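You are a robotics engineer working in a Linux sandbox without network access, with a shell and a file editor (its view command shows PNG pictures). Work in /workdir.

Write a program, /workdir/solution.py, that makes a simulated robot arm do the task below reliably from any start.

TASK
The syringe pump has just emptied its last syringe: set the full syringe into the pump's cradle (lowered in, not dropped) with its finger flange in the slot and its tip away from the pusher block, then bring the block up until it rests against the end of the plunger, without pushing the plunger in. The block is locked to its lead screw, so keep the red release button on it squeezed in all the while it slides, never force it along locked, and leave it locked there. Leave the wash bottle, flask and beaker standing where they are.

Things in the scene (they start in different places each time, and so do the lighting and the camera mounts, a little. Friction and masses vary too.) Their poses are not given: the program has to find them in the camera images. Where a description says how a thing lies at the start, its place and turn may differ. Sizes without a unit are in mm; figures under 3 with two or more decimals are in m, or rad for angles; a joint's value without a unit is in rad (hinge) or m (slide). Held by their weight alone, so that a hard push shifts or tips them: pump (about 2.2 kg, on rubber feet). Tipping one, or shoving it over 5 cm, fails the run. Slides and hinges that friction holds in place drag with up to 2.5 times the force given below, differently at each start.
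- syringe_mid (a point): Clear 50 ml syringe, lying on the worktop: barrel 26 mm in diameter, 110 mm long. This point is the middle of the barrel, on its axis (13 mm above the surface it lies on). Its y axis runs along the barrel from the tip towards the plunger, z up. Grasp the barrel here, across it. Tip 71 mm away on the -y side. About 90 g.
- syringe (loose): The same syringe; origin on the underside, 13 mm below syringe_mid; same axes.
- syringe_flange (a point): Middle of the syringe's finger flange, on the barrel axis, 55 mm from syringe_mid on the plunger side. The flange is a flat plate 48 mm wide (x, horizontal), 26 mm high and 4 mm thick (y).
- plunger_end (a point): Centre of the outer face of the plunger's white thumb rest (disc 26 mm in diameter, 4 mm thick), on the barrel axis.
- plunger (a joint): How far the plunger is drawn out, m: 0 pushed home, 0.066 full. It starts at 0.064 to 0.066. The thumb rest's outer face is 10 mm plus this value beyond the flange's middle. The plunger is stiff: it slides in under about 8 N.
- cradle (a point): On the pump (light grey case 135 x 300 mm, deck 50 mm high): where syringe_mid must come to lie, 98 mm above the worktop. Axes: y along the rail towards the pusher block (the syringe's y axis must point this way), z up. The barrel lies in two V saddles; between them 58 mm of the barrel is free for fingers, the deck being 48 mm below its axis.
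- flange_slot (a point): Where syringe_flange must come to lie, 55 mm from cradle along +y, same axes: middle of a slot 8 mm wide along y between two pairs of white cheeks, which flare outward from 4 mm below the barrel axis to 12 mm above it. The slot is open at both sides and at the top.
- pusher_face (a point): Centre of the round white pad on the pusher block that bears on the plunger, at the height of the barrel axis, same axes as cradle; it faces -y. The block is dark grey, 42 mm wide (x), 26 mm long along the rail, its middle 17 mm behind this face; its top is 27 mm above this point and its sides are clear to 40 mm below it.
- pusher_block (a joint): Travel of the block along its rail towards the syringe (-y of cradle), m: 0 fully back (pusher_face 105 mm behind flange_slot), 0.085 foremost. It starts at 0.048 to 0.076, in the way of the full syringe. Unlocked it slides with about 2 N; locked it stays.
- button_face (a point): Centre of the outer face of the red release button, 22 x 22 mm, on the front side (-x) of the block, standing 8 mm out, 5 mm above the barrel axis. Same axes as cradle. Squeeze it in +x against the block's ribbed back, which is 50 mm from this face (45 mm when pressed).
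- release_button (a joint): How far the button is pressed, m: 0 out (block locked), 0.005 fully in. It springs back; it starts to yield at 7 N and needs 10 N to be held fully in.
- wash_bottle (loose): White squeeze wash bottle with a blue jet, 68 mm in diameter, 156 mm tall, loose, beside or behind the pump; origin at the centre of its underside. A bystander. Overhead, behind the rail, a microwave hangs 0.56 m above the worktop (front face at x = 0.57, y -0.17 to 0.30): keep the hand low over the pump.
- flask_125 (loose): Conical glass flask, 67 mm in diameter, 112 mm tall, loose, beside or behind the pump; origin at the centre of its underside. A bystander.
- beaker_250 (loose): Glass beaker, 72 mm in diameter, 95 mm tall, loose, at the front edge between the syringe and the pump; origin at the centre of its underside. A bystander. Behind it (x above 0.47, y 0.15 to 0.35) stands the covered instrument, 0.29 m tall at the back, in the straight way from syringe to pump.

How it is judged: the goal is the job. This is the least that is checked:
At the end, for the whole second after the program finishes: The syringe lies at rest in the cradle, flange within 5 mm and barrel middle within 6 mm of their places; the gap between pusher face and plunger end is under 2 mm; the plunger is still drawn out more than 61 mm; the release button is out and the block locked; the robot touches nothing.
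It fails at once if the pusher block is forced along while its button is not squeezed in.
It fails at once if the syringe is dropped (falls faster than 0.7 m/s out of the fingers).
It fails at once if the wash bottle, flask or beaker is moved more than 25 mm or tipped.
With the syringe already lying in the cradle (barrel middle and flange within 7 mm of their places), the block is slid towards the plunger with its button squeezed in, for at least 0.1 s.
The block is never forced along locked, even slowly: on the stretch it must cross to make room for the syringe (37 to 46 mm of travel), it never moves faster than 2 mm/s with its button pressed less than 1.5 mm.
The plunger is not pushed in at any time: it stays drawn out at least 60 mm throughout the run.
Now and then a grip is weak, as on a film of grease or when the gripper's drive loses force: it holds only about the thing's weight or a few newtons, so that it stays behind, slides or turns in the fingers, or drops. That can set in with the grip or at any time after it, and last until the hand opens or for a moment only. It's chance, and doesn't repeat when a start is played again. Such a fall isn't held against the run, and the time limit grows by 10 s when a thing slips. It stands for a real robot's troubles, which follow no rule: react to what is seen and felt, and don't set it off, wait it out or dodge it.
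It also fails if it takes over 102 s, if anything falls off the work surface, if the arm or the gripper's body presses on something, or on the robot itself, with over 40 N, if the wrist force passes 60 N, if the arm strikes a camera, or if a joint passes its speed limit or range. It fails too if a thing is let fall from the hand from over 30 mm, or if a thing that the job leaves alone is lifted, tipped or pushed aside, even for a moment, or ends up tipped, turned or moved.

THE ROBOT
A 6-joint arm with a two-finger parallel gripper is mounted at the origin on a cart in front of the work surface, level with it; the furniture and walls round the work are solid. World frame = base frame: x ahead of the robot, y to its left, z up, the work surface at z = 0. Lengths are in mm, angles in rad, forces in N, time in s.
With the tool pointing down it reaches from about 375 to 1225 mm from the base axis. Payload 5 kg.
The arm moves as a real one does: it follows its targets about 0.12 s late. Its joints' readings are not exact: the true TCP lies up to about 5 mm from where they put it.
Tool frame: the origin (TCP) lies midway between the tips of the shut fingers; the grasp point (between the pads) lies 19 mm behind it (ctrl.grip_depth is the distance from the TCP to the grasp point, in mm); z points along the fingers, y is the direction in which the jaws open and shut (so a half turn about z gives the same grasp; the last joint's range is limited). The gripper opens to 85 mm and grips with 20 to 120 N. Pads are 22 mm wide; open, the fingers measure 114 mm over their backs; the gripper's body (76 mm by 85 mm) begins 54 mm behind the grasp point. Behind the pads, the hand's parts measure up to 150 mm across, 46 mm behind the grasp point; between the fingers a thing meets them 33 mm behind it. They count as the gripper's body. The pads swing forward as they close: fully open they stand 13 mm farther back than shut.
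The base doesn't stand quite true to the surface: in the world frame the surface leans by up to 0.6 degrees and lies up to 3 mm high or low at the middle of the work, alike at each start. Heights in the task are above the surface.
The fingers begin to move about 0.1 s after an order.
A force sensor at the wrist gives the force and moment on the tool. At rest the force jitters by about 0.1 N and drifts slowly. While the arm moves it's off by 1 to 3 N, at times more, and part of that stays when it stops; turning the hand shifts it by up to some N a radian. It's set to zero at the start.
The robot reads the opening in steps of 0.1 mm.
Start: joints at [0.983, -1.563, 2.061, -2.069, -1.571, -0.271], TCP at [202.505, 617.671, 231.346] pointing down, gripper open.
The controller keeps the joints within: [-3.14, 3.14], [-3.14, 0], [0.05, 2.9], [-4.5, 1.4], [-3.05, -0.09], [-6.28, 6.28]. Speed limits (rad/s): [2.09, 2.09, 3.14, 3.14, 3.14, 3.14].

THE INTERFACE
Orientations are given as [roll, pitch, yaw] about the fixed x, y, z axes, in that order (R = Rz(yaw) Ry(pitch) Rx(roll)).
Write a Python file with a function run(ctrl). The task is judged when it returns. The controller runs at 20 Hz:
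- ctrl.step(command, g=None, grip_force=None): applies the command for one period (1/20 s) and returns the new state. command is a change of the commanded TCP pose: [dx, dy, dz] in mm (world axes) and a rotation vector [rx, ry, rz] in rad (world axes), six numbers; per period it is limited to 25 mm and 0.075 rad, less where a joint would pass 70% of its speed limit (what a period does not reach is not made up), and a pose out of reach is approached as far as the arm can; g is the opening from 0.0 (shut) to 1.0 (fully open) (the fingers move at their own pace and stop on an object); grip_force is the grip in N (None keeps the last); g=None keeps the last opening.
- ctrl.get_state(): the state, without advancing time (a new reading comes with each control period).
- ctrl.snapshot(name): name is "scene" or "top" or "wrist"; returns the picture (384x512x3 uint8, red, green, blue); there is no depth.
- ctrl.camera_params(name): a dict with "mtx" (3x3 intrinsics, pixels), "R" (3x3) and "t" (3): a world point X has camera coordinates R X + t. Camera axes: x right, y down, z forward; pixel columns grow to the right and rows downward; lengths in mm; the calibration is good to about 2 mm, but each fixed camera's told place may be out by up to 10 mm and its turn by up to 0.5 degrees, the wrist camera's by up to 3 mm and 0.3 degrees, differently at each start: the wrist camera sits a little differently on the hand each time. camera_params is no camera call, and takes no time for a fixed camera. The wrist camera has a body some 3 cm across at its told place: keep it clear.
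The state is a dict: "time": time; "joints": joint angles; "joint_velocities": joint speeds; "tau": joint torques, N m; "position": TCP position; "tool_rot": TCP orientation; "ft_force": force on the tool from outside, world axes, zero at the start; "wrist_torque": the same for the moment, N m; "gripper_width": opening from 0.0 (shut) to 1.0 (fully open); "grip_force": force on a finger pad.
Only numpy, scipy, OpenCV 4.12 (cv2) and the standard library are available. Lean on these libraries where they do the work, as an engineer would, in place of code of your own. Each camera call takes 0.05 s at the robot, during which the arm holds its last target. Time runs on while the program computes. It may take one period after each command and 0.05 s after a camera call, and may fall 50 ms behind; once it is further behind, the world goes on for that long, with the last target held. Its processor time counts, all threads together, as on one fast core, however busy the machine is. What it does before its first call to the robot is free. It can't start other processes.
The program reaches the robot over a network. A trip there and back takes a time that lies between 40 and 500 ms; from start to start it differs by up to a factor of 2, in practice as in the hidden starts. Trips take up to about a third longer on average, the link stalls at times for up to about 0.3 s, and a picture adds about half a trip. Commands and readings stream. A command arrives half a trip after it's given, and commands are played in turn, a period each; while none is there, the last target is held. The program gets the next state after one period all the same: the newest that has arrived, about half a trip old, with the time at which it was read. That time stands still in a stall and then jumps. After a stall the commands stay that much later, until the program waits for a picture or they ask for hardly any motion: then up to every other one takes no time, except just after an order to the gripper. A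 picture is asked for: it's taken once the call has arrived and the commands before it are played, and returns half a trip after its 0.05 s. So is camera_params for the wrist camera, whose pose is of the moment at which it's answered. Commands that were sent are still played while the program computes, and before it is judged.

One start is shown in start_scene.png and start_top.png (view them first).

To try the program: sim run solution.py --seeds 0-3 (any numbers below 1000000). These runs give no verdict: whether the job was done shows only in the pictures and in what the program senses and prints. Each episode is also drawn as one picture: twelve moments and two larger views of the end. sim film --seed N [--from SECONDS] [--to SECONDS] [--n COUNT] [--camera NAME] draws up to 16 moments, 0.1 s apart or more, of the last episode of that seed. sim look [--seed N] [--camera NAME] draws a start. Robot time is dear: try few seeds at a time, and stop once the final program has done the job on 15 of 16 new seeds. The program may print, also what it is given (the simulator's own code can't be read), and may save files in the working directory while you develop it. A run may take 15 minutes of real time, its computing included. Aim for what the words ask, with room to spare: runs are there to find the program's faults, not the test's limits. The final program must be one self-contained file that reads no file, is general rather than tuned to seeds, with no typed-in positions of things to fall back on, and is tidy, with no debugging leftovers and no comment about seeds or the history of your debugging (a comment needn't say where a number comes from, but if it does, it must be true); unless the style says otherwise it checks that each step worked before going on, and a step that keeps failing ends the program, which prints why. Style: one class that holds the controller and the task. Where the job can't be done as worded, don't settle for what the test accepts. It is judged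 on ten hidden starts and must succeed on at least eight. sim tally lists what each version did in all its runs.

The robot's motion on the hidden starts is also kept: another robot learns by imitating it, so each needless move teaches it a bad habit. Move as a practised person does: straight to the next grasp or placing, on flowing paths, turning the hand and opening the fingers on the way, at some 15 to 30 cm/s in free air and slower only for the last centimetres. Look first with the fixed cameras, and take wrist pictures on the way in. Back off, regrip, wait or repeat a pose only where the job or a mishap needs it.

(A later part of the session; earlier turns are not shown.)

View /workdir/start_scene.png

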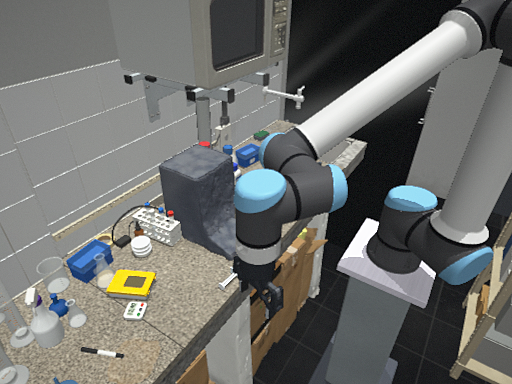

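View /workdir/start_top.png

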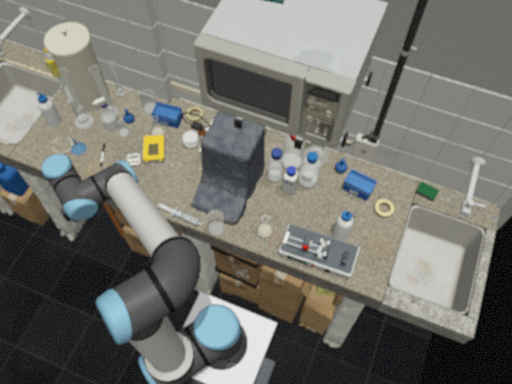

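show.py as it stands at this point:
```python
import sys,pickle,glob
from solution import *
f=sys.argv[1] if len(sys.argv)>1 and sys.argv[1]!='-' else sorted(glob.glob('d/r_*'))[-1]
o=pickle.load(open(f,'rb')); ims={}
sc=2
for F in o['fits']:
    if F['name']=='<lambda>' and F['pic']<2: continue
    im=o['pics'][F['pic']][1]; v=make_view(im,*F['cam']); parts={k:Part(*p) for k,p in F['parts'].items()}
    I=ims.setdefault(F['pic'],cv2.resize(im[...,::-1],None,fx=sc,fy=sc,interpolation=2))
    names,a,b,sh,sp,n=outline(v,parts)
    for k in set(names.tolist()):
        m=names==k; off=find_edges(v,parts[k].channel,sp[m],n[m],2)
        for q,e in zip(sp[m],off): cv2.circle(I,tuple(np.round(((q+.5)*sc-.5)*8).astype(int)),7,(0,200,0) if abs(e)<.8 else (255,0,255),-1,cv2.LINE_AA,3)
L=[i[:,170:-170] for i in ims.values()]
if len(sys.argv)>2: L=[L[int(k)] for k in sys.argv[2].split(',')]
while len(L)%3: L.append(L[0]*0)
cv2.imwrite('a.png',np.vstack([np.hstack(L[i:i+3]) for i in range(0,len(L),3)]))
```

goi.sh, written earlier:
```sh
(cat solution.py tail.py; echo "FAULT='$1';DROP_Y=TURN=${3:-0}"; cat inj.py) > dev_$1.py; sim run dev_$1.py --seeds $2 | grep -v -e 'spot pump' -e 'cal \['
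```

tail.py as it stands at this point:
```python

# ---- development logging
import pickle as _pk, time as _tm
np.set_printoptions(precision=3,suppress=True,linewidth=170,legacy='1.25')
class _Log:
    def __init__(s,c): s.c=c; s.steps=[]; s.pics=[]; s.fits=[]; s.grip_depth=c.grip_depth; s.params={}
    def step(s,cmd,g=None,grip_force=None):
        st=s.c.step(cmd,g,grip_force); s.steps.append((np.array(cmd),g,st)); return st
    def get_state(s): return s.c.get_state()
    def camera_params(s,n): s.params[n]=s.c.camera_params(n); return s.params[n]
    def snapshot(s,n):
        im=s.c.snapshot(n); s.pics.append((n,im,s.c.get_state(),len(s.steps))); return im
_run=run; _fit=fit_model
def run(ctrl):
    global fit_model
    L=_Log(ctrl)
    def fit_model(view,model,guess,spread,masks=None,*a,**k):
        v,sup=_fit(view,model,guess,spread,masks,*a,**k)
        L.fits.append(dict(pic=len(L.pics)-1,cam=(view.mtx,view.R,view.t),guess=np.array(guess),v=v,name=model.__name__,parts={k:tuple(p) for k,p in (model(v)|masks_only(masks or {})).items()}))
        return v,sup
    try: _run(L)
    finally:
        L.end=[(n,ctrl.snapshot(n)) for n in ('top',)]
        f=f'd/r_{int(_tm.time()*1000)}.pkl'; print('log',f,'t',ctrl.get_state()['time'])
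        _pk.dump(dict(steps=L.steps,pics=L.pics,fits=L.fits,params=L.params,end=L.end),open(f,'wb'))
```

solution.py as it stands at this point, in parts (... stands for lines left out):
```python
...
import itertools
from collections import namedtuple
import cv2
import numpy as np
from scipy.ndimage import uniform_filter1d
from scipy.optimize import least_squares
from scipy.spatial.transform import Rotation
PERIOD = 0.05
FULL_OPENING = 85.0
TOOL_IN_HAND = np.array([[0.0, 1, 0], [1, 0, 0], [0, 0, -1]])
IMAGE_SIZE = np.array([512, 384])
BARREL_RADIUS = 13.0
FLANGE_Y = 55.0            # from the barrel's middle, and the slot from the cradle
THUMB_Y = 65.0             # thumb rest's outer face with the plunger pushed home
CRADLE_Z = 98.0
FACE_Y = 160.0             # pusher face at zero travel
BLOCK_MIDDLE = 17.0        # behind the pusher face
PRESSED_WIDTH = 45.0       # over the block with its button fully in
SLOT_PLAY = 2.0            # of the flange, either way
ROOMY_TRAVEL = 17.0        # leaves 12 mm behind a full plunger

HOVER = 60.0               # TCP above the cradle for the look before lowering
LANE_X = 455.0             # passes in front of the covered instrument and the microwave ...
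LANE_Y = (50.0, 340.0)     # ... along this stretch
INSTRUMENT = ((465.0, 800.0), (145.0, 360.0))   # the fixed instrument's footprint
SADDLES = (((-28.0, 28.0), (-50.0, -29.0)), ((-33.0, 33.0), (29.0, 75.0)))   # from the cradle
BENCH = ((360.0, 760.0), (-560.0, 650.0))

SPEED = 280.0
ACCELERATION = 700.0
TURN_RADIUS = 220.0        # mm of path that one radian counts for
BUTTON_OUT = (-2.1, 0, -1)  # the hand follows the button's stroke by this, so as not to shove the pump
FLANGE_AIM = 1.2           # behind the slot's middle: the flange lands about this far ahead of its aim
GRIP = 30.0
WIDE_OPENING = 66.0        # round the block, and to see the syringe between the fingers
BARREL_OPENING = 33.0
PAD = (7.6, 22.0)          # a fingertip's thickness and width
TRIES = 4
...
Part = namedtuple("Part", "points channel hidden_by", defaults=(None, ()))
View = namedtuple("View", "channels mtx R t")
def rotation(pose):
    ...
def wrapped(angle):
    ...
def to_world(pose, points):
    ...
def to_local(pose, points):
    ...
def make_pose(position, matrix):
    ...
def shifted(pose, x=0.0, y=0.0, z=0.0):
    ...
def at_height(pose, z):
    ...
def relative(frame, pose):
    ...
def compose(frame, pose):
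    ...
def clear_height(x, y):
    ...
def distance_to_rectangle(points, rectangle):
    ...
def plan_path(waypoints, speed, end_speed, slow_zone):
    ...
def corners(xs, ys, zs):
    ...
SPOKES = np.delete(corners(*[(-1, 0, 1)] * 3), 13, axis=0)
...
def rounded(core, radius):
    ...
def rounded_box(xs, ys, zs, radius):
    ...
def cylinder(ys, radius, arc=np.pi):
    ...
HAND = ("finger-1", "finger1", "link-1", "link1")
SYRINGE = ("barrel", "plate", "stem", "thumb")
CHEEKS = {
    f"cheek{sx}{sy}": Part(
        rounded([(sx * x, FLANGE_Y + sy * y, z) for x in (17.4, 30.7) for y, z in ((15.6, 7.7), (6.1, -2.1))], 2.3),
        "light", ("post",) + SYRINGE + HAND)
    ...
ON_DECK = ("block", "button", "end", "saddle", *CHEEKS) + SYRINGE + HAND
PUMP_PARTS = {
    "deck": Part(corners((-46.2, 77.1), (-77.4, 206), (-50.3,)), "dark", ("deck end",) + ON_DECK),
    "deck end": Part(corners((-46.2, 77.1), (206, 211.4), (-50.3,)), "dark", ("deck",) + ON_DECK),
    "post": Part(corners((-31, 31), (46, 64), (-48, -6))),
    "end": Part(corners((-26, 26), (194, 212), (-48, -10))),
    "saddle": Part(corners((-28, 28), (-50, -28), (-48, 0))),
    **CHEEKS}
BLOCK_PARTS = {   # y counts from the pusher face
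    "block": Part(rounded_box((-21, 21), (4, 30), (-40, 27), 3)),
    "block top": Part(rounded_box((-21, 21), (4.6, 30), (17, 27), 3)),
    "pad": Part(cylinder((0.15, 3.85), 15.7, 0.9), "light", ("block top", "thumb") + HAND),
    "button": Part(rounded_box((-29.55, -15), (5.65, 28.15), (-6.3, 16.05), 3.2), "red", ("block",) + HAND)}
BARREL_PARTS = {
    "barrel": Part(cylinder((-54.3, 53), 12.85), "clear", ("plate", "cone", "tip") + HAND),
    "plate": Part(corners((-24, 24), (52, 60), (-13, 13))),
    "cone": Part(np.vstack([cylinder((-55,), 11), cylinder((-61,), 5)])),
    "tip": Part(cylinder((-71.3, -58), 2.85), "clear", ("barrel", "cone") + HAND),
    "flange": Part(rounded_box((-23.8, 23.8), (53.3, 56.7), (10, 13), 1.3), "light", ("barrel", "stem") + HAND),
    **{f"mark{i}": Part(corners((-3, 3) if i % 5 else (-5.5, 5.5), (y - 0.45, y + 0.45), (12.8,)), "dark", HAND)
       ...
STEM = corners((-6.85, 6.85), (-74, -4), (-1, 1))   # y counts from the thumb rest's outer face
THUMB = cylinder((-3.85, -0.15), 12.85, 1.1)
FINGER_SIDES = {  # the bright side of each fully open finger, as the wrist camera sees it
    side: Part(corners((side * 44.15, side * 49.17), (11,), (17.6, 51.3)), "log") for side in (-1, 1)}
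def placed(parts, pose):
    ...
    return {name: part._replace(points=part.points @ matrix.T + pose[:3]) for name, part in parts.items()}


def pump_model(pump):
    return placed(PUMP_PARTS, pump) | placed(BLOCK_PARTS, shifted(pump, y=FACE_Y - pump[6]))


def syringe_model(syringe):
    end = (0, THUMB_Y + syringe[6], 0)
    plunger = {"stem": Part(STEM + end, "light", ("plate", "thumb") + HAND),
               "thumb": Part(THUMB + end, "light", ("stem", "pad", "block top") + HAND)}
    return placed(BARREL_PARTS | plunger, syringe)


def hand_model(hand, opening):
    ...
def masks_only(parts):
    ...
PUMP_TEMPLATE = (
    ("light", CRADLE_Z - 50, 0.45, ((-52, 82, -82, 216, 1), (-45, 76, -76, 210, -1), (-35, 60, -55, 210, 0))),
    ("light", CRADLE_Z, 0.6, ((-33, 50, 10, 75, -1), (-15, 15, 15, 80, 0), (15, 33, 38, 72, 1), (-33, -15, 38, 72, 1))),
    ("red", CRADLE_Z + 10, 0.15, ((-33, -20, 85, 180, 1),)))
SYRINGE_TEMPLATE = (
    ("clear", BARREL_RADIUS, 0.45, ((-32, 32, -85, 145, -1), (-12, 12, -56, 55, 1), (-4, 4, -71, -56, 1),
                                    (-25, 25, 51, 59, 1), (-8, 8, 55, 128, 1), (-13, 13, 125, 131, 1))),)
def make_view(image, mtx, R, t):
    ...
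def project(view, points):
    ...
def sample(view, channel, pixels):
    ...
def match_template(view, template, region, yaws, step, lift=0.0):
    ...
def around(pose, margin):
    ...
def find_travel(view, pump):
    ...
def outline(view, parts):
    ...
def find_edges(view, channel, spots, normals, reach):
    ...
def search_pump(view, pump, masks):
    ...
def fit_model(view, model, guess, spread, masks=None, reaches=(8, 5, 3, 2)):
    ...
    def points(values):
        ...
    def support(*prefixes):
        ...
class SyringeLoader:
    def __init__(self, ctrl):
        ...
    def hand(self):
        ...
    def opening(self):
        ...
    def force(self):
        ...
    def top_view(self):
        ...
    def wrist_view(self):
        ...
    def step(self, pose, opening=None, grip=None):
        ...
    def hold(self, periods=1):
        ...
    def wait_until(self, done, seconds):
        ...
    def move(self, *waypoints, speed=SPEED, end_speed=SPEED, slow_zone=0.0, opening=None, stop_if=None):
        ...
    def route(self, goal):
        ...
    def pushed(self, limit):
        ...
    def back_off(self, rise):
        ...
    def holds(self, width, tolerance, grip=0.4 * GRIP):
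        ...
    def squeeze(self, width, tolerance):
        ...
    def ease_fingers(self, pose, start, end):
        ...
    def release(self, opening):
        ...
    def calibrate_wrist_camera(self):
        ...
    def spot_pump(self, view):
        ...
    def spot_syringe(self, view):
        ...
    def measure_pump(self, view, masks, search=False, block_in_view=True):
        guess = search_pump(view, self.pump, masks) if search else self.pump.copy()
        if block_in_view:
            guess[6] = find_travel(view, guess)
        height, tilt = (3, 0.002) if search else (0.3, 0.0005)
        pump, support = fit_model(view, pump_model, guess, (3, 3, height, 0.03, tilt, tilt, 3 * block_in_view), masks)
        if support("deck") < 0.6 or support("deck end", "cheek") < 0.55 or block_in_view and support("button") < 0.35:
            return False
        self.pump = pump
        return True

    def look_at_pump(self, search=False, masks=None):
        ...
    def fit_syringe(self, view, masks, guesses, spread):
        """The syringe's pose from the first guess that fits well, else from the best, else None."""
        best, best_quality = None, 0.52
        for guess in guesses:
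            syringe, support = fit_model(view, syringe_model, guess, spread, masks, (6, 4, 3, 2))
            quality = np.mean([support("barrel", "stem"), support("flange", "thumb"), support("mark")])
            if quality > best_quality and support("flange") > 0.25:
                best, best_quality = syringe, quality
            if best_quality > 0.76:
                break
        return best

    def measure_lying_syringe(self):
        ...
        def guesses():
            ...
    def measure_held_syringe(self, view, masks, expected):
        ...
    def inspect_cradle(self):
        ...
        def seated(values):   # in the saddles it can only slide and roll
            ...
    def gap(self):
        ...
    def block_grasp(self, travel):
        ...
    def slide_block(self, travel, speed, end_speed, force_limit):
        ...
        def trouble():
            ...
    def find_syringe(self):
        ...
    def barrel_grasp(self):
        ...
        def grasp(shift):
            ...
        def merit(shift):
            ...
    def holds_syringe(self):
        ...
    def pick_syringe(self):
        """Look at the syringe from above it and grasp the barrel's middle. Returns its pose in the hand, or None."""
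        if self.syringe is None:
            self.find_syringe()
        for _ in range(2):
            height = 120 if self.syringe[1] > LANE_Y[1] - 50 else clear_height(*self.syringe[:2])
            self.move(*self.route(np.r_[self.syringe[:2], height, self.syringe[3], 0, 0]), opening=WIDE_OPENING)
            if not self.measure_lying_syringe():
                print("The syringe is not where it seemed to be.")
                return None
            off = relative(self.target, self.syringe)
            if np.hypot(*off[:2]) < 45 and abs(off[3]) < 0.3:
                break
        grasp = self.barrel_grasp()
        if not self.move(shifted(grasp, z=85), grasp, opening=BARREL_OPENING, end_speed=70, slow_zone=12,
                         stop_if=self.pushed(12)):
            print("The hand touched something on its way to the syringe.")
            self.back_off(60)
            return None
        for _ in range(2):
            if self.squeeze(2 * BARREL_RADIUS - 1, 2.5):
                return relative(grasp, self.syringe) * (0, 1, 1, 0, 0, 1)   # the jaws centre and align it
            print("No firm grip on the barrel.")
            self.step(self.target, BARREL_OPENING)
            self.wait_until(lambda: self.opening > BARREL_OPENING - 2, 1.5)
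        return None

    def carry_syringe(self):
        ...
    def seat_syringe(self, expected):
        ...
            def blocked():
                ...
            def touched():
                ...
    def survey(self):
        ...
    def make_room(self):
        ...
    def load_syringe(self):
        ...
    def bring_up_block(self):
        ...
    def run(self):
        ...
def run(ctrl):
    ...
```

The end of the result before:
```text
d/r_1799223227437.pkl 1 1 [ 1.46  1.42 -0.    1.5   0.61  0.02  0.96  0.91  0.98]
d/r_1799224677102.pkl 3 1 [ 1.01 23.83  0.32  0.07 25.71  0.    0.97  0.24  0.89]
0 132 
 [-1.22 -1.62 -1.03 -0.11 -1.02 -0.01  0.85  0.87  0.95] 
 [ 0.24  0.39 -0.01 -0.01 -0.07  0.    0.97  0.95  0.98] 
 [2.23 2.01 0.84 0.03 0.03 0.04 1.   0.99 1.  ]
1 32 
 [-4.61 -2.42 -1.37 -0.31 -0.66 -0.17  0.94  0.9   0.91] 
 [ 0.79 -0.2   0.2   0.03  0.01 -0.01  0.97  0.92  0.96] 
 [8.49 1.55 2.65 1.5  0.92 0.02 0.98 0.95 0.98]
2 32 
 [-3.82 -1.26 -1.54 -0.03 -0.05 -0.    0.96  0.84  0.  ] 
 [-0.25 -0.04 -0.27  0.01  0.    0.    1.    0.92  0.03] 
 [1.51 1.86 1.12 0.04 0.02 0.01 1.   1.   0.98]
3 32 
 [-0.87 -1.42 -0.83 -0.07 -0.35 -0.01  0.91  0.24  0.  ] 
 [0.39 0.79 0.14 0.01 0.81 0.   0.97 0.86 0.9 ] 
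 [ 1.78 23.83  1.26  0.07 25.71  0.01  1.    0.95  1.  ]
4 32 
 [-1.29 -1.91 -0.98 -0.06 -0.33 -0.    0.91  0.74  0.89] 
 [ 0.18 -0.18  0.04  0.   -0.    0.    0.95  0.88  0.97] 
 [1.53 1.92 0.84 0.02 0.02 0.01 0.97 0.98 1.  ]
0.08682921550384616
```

```bash
cd /workdir && sed -i 's/support("deck end", "cheek") < 0.55 or block_in_view and support("button") < 0.35:/support("deck end", "cheek") < 0.6 or (block_in_view and support("button") < 0.35):/' solution.py && cat > t_syr.py <<'E'
import pickle,glob,sys,time
from solution import *
np.set_printoptions(precision=2,suppress=True,linewidth=190,legacy='1.25')
R=[]
for f in sorted(glob.glob('d/r_*'))[3:]:
    o=pickle.load(open(f,'rb'))
    F=[x for x in o['fits'] if x['name']=='syringe_model']
    if not F: continue
    a=F[0]; truth=[x for x in F if x['pic']==a['pic']][-1]['v']; p=o['params']['top']
    masks={k:Part(*q) for k,q in a['parts'].items() if k in HAND}
    for gain in (.75,1,1.25):
        G=lambda im:(im*float(gain)).clip(0,255).astype(np.uint8)
        S=SyringeLoader.__new__(SyringeLoader); S.sighting=0,None
        for n,im,*_ in o['pics'][:a['pic']]:
            if n=='top' and S.sighting[0]<.7: S.spot_syringe(make_view(G(im),p['mtx'],p['R'],p['t']))
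        sc,S.syringe=S.sighting
        e=lambda q: np.r_[to_local(truth,q[:3]),np.degrees(wrapped(q[3]-truth[3]))]
        e0=e(S.syringe)
        S.wrist_view=lambda:(make_view(G(o['pics'][a['pic']][1]),*a['cam']),masks)
        ok=S.measure_lying_syringe()
        row=np.r_[sc,e0,e(S.syringe) if ok else [99]*4]; R.append(row)
        if abs(row[5:]).max()>1.5 or sc<.6: print(f,gain,row)
print(len(R),'\n',np.min(R,0),'\n',np.mean(R,0),'\n',np.max(R,0))
E
python3 t_syr.py; awk 'length>120' solution.py
```

```bash
cd /workdir && sh goi.sh drop 24 -130
```

```text
d/r_1799223203291.pkl 0.75 [ 0.59 -3.2   3.01  0.    2.01  0.    0.01  0.02 -0.  ]
d/r_1799224025649.pkl 0.75 [  0.55 -21.2   21.38  -2.35  -1.21   0.    -0.     0.     0.  ]
d/r_1799224638007.pkl 0.75 [ 0.58 -0.87 -5.73 -0.13  0.75 -0.   -0.   -0.    0.  ]
d/r_1799224677102.pkl 0.75 [   0.53  536.31 -323.18    7.14  -15.95   99.     99.     99.     99.  ]
d/r_1799224677102.pkl 1 [ 0.58  7.38 30.72 -0.54 -0.95  0.    0.    0.    0.  ]
d/r_1799224834837.pkl 0.75 [  0.55 -20.95  21.33  -2.84  -1.16  -0.     0.01   0.01   0.  ]
102 
 [   0.53  -21.2  -323.18   -2.84  -15.95   -0.06   -0.23   -0.53   -0.05] 
 [ 0.73  4.24  5.21 -0.34  0.    0.98  1.    1.07  0.97] 
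 [  0.8  536.31  30.72   7.14   2.48  99.    99.    99.    99.  ]
```

```text
seed 24: stopped at 22.77 s: the arm or the gripper's body pressed on something with over 40 N (arm wrist2 on mw_bracket_c7) (22.77 s, 1.51 s of it while the program computed)
  peaks (forces smoothed over 0.04 s; joint_speed as a share of its limit): {'wrist_N': 7.29, 'joint_speed': 0.43}
  printed:
    INJECT drop 16.5833
    The syringe slipped out of the fingers.
    The syringe is not where it seemed to be.
    The syringe is not where it seemed to be.
seed 24 drawn, picture: /workdir/pics/film_45_24.png
1 run
```

View /workdir/pics/film_45_24.png

```bash
cd /workdir && ls -t d | head -2; python3 -c "
import pickle,numpy as np,glob,cv2
np.set_printoptions(precision=3,suppress=True,linewidth=170)
L=pickle.load(open('d/r_1799224677102.pkl','rb'))
cv2.imwrite('b.png',np.hstack([cv2.resize(p[1][...,::-1],None,fx=1.7,fy=1.7,interpolation=2) for p in L['pics'] if p[0]=='top']))
L=pickle.load(open(sorted(glob.glob('d/r_*'))[-1],'rb'))
for i,p in enumerate(L['pics']): print(i,p[0],p[2]['time'],np.array(p[2]['position']),p[2]['gripper_width']*85)
for f in L['fits']: print(f['pic'],f['name'],f['guess'],f['v'])
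"
```

View /workdir/b.png

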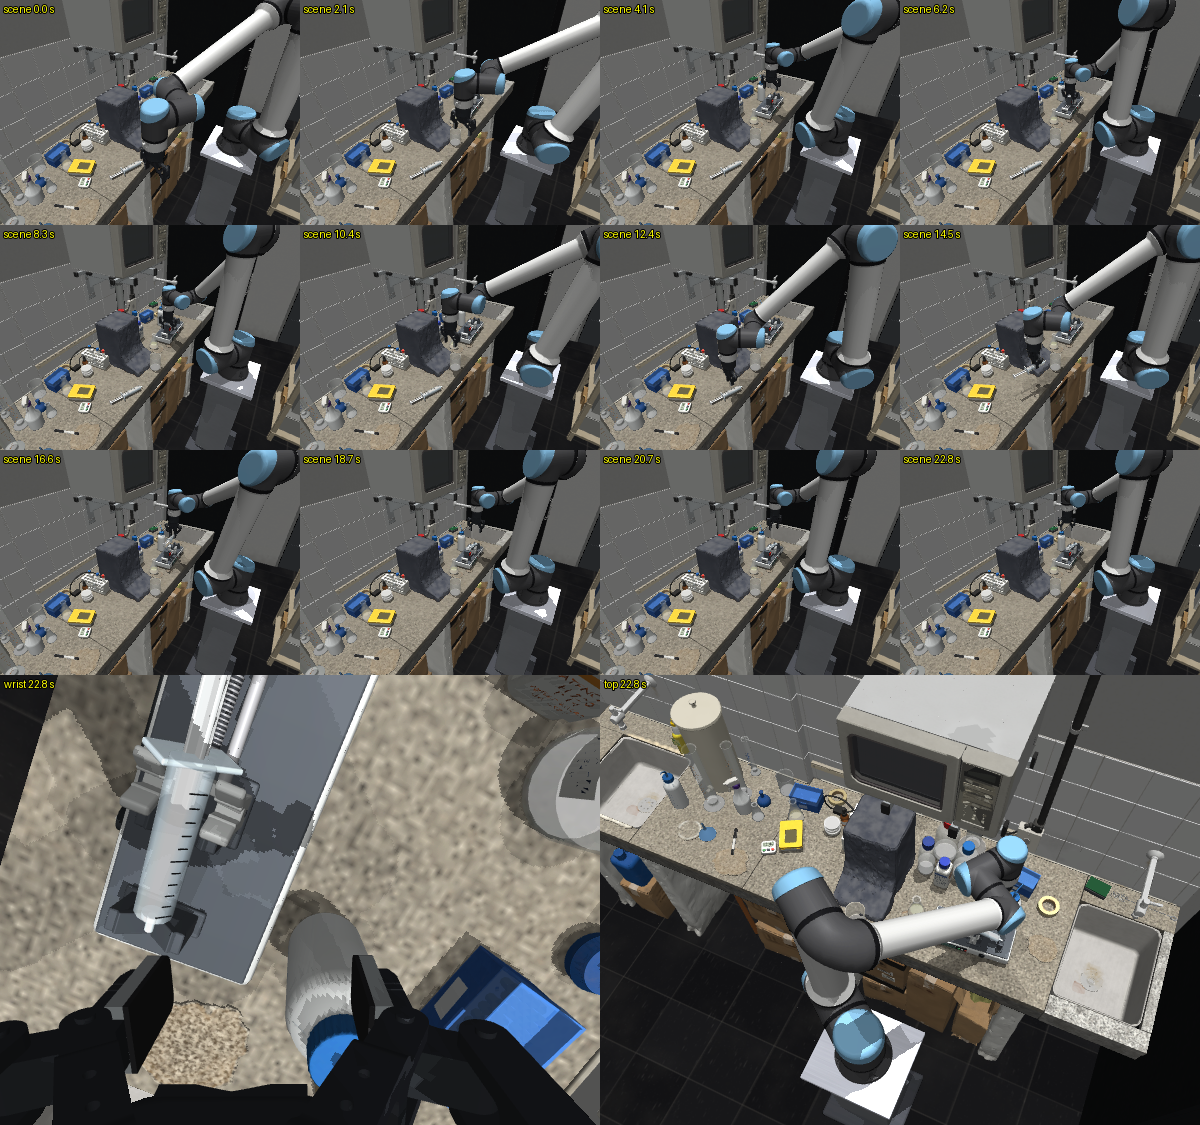

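```text
r_1799224834837.pkl
r_1799224763801.pkl
0 top 0.15 [202.505 617.669 231.341] 85.0099531615925
1 wrist 0.6083 [202.507 617.673 231.346] 85.0099531615925
2 wrist 4.325 [ 505.165 -115.388  194.982] 85.0099531615925
3 wrist 7.4333 [ 513.293 -116.242   81.577] 65.9735362997658
4 top 7.65 [ 513.287 -116.237   81.57 ] 65.9735362997658
5 wrist 11.4667 [423.984 507.969 119.984] 65.9735362997658
6 wrist 18.1083 [ 522.673 -240.183  208.009] 65.9735362997658
7 wrist 22.2917 [ 527.049 -237.169  207.985] 65.9735362997658
8 wrist 25.4917 [ 529.712 -271.68   155.97 ] 24.70374707259953
9 wrist 28.1083 [ 523.727 -192.754  150.751] 45.048009367681495
10 wrist 29.5333 [ 527.677 -249.676  207.985] 65.9735362997658
11 wrist 32.775 [ 528.086 -249.883  155.671] 24.849063231850117
12 wrist 35.3 [ 523.718 -192.665  150.928] 45.048009367681495
1 <lambda> [0 0 0] [-1.88   3.37  -1.276]
2 pump_model [ 547.    -270.      98.       0.175    0.       0.      30.   ] [ 529.561 -275.483   96.309    0.077    0.002    0.006   35.588]
3 pump_model [ 529.561 -275.483   96.309    0.077    0.002    0.006   16.   ] [ 529.383 -271.703   96.058    0.076    0.002    0.006   20.532]
5 syringe_model [436.    479.5    13.     -0.401   0.      0.     65.   ] [434.566 479.958  15.058  -0.416   0.02    0.017  65.   ]
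6 syringe_model [ 527.151 -252.159   13.       0.02     0.       0.      65.   ] [ 526.334 -252.476   35.185   -0.028   -0.001    0.169   65.   ]
6 syringe_model [ 522.651 -243.159   13.       0.055    0.       0.      65.   ] [ 521.693 -238.274   42.731    0.041    0.136    0.041   65.   ]
6 syringe_model [ 525.651 -234.159   43.       0.055    0.       0.      65.   ] [ 526.842 -229.805   93.71     0.084   -0.002    0.472   65.   ]
6 syringe_model [ 525.651 -234.159   73.       0.055    0.       0.      65.   ] [ 526.421 -227.486   98.831    0.067    0.274    0.802   65.   ]
7 syringe_model [ 524.02  -247.706   13.       0.102    0.       0.      65.   ] [ 527.129 -252.699   84.939    0.112   -0.338    0.076   65.   ]
7 syringe_model [ 521.02  -243.206   13.       0.067    0.       0.      65.   ] [ 526.91  -237.619   97.755    0.095    0.       0.602   65.   ]
7 syringe_model [ 524.02  -237.206   43.       0.067    0.       0.      65.   ] [ 525.883 -228.308   98.336    0.075    0.267    0.807   65.   ]
8 syringe_model [ 528.847 -259.728  163.995    0.076    0.002    0.814   65.   ] [ 528.742 -258.408  165.026    0.081    0.006    0.821   65.   ]
8 pump_model [ 529.383 -271.703   96.058    0.076    0.002    0.006   20.532] [ 529.421 -272.545   95.74     0.076    0.002    0.006   20.532]
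8 pump_model [ 527.383 -249.703   96.058    0.129    0.002    0.006   20.532] [ 527.774 -250.343   95.524    0.077    0.004    0.007   20.532]
9 pump_model [ 527.774 -250.343   95.524    0.077    0.004    0.007   42.   ] [ 527.693 -249.799   95.769    0.076    0.004    0.007   42.181]
9 syringe_model [ 527.731 -250.298   95.767    0.076    0.004    0.007   65.   ] [ 526.979 -249.149   99.05     0.1      0.002    0.005   65.   ]
9 syringe_model [ 527.921 -252.791   95.757    0.076    0.004    0.007   65.   ] [ 526.97  -249.304   98.786    0.1      0.001    0.004   65.   ]
9 syringe_model [ 527.541 -247.805   95.776    0.076    0.004    0.007   65.   ] [ 526.968 -247.829  100.601    0.102   -0.021    0.208   65.   ]
10 syringe_model [ 526.193 -248.299   95.769    0.076    0.       0.      65.   ] [ 526.904 -249.509   95.873    0.097   -0.122    0.004   65.   ]
10 syringe_model [ 515.693 -168.799   13.       0.076    0.       0.      65.   ] [ 519.407 -170.635   15.356    0.099   -0.002   -0.128   65.   ]
10 syringe_model [ 524.693 -270.799   43.       0.076    0.       0.      65.   ] [ 528.205 -263.517   95.863    0.067    0.369   -0.744   65.   ]
10 syringe_model [ 524.693 -252.799   73.       0.076    0.       0.      65.   ] [ 527.294 -248.954  101.738    0.08     0.187   -0.629   65.   ]
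10 syringe_model [ 527.693 -249.799  103.       0.076    0.       0.      65.   ] [ 527.331 -249.806  101.778    0.076    0.204    0.886   65.   ]
10 syringe_model [ 527.693 -249.799   95.769    0.076    0.004    0.007   65.   ] [ 527.412 -248.859  105.196    0.075    0.224    0.836   65.   ]
11 syringe_model [ 528.144 -249.913  163.671    0.076    0.004    0.893   65.   ] [ 527.93  -246.577  167.507    0.082    0.028    0.855   65.   ]
11 pump_model [ 527.693 -249.799   95.769    0.076    0.004    0.007   42.181] [ 527.738 -250.272   95.71     0.076    0.004    0.007   42.181]
12 pump_model [ 527.738 -250.272   95.71     0.076    0.004    0.007   42.   ] [ 527.656 -249.737   95.804    0.076    0.004    0.007   42.152]
12 syringe_model [ 527.694 -250.235   95.802    0.076    0.004    0.007   65.   ] [ 526.95  -248.462   99.85     0.098   -0.002    0.063   65.   ]
12 syringe_model [ 527.885 -252.728   95.793    0.076    0.004    0.007   65.   ] [ 526.959 -248.587   99.675    0.098   -0.004    0.059   65.   ]
12 syringe_model [ 527.504 -247.743   95.811    0.076    0.004    0.007   65.   ] [ 526.956 -248.53    99.806    0.098   -0.004    0.058   65.   ]
```

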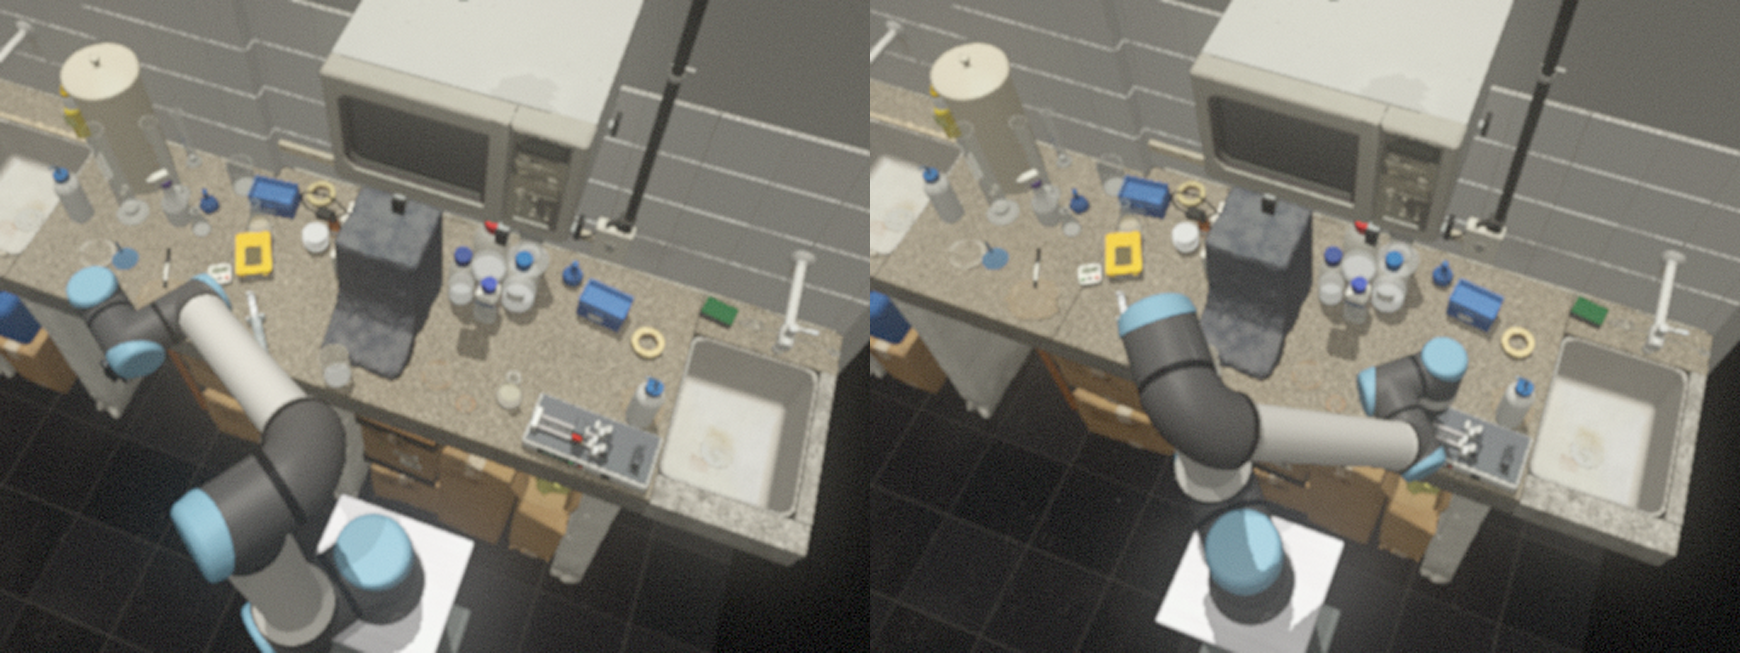

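```bash
cd /workdir && python3 - <<'E'
s=open('solution.py').read()
s=s.replace('''BENCH = ((360.0, 760.0), (-560.0, 650.0))
''','''BENCH = ((360.0, 760.0), (-560.0, 650.0))
LOOK_X = 540.0             # farther back, a raised wrist meets the microwave's brackets
''')
s=s.replace('''            height = 120 if self.syringe[1] > LANE_Y[1] - 50 else clear_height(*self.syringe[:2])
            self.move(*self.route(np.r_[self.syringe[:2], height, self.syringe[3], 0, 0]), opening=WIDE_OPENING)
''','''            x, y, _, yaw = self.syringe[:4]
            place = (x, y, 120) if y > LANE_Y[1] - 50 else (min(x, LOOK_X), y, clear_height(x, y))
            self.move(*self.route(np.r_[place, yaw, 0, 0]), opening=WIDE_OPENING)
''')
open('solution.py','w').write(s)
t=open('tail.py').read()
t=t.replace("        L.end=[(n,ctrl.snapshot(n)) for n in ('top',)]\n","        L.end=[]\n").replace(";print('log',f,'t',ctrl.get_state()['time'])","").replace("print('log',f,'t',ctrl.get_state()['time'])","print('log',f)")
open('tail.py','w').write(t)
E
grep -n "fit_model(view,model" tail.py; sh goi.sh drop 24 -130; python3 -c "
import pickle,numpy as np,glob,cv2
np.set_printoptions(precision=3,suppress=True,linewidth=170)
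L=pickle.load(open(sorted(glob.glob('d/r_*'))[-1],'rb'))
for i,p in enumerate(L['pics']): print(i,p[0],p[2]['time'],np.array(p[2]['position']),p[2]['gripper_width']*85)
for f in L['fits']: print(f['pic'],f['name'],f['guess'],f['v'])
"; python3 show.py -
```

View /workdir/a.png

```text
17:    def fit_model(view,model,guess,spread,masks=None,*a,**k):
seed 24: ran (40.85 s, 2.02 s of it while the program computed)
  peaks (forces smoothed over 0.04 s; joint_speed as a share of its limit): {'wrist_N': 7.29, 'joint_speed': 0.33}
  printed:
    INJECT drop 16.6583
    The syringe slipped out of the fingers.
    The syringe does not lie in its seat.
    The syringe does not lie in its seat.
    The syringe is not where it seemed to be.
    Stopped: the syringe does not get into the cradle.
    log d/r_1799225256263.pkl
seed 24 drawn, picture: /workdir/pics/film_46_24.png
1 run
0 top 0.15 [202.505 617.669 231.341] 85.0099531615925
1 wrist 0.6083 [202.507 617.673 231.346] 85.0099531615925
2 wrist 4.325 [ 505.165 -115.388  194.982] 85.0099531615925
3 wrist 7.9333 [511.37  -91.38   81.543] 65.9735362997658
4 top 8.1667 [511.367 -91.381  81.536] 65.9735362997658
5 wrist 11.8 [423.979 507.927 119.977] 65.9735362997658
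6 wrist 18.425 [ 524.705 -235.937  208.006] 65.9735362997658
7 wrist 21.75 [ 528.131 -250.334  155.467] 24.70374707259953
8 wrist 27.3667 [ 523.807 -192.666  151.056] 45.048009367681495
9 wrist 28.8 [ 527.65  -249.726  207.98 ] 65.9735362997658
10 wrist 31.8333 [ 528.066 -250.007  155.653] 24.70374707259953
11 wrist 37.4 [ 523.695 -192.376  151.14 ] 45.048009367681495
12 wrist 38.875 [ 527.694 -249.753  207.982] 65.9735362997658
1 <lambda> [0 0 0] [-1.88   3.37  -1.276]
2 pump_model [ 530.    -251.      98.       0.091    0.       0.      58.   ] [ 527.613 -250.683   95.659    0.077    0.005    0.006   60.534]
3 pump_model [ 527.613 -250.683   95.659    0.077    0.005    0.006   16.   ] [ 527.796 -250.185   95.605    0.074    0.005    0.006   17.143]
5 syringe_model [436.    479.5    13.     -0.401   0.      0.     65.   ] [434.522 480.165  14.882  -0.417   0.02    0.013  65.   ]
6 syringe_model [ 527.671 -241.905   13.       0.029    0.       0.      65.   ] [ 527.517 -239.904   32.005   -0.015   -0.21     0.391   65.   ]
6 syringe_model [ 524.671 -238.905   13.       0.064    0.       0.      65.   ] [ 526.929 -234.403   91.02     0.065    0.002    0.608   65.   ]
6 syringe_model [ 524.671 -235.905   43.       0.064    0.       0.      65.   ] [ 526.835 -223.878   98.667    0.055    0.271    0.789   65.   ]
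7 syringe_model [ 527.292 -238.411  163.537    0.074    0.006    0.795   65.   ] [ 527.227 -237.712  164.357    0.079    0.004    0.805   65.   ]
7 pump_model [ 527.796 -250.185   95.605    0.074    0.005    0.006   17.143] [ 527.793 -250.219   95.771    0.075    0.005    0.006   17.143]
8 pump_model [ 527.793 -250.219   95.771    0.075    0.005    0.006   16.   ] [ 527.664 -249.788   95.726    0.074    0.004    0.006   17.177]
8 syringe_model [ 527.701 -250.287   95.724    0.074    0.004    0.006   65.   ] [ 527.582 -247.138   95.337    0.06     0.068    0.081   65.   ]
8 syringe_model [ 527.886 -252.78    95.713    0.074    0.004    0.006   65.   ] [ 527.751 -252.898   93.504    0.076   -0.081    0.073   65.   ]
8 syringe_model [ 527.516 -247.794   95.735    0.074    0.004    0.006   65.   ] [ 527.163 -246.874   93.837    0.081    0.09     0.022   65.   ]
9 syringe_model [ 529.164 -252.788   95.726    0.039    0.       0.      65.   ] [ 527.524 -251.037   92.059    0.077   -0.004   -0.678   65.   ]
9 syringe_model [ 527.664 -297.788   13.       0.074    0.       0.      65.   ] [ 529.532 -278.783   88.202    0.043    0.475    1.68    65.   ]
9 syringe_model [ 527.664 -276.788   43.       0.074    0.       0.      65.   ] [ 528.338 -265.484   85.915    0.063    0.224    0.879   65.   ]
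9 syringe_model [ 527.664 -264.788   73.       0.074    0.       0.      65.   ] [ 528.129 -259.749   91.371    0.076   -0.013    0.781   65.   ]
9 syringe_model [ 527.664 -249.788  103.       0.074    0.       0.      65.   ] [ 527.507 -250.244   93.26     0.076   -0.009    0.793   65.   ]
9 syringe_model [ 527.664 -249.788   95.726    0.074    0.004    0.006   65.   ] [ 527.316 -251.924   84.744    0.078   -0.104    0.128   65.   ]
10 syringe_model [ 528.119 -250.037  163.652    0.074    0.004    0.8     65.   ] [ 528.008 -248.612  166.162    0.071    0.028    0.872   65.   ]
10 pump_model [ 527.664 -249.788   95.726    0.074    0.004    0.006   17.177] [ 527.624 -249.93    95.878    0.074    0.004    0.006   17.177]
11 pump_model [ 527.624 -249.93    95.878    0.074    0.004    0.006   17.   ] [ 527.708 -249.773   95.738    0.074    0.004    0.007   17.112]
11 syringe_model [ 527.745 -250.271   95.736    0.074    0.004    0.007   65.   ] [ 527.792 -248.316   99.387    0.086   -0.005    0.049   65.   ]
11 syringe_model [ 527.93  -252.764   95.725    0.074    0.004    0.007   65.   ] [ 527.488 -253.388   92.831    0.086   -0.074    0.059   65.   ]
11 syringe_model [ 527.56  -247.778   95.746    0.074    0.004    0.007   65.   ] [ 526.998 -247.095   93.697    0.078    0.098    0.074   65.   ]
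12 syringe_model [ 527.708 -252.773   95.738    0.074    0.       0.      65.   ] [ 527.202 -257.605   84.363    0.084   -0.18    -0.161   65.   ]
12 syringe_model [ 527.708 -297.773   13.       0.074    0.       0.      65.   ] [ 529.067 -273.614   93.443    0.042    0.617    1.662   65.   ]
12 syringe_model [ 527.708 -276.773   43.       0.074    0.       0.      65.   ] [ 528.188 -265.822   87.024    0.061    0.22     0.853   65.   ]
12 syringe_model [ 527.708 -264.773   73.       0.074    0.       0.      65.   ] [ 527.611 -262.975   82.042    0.075    0.135   -0.049   65.   ]
12 syringe_model [ 527.708 -249.773  103.       0.074    0.       0.      65.   ] [ 526.879 -252.541   83.21     0.084   -0.133    0.008   65.   ]
12 syringe_model [ 527.708 -249.773   95.738    0.074    0.004    0.007   65.   ] [ 527.337 -251.322   90.951    0.074   -0.027    0.75    65.   ]
```

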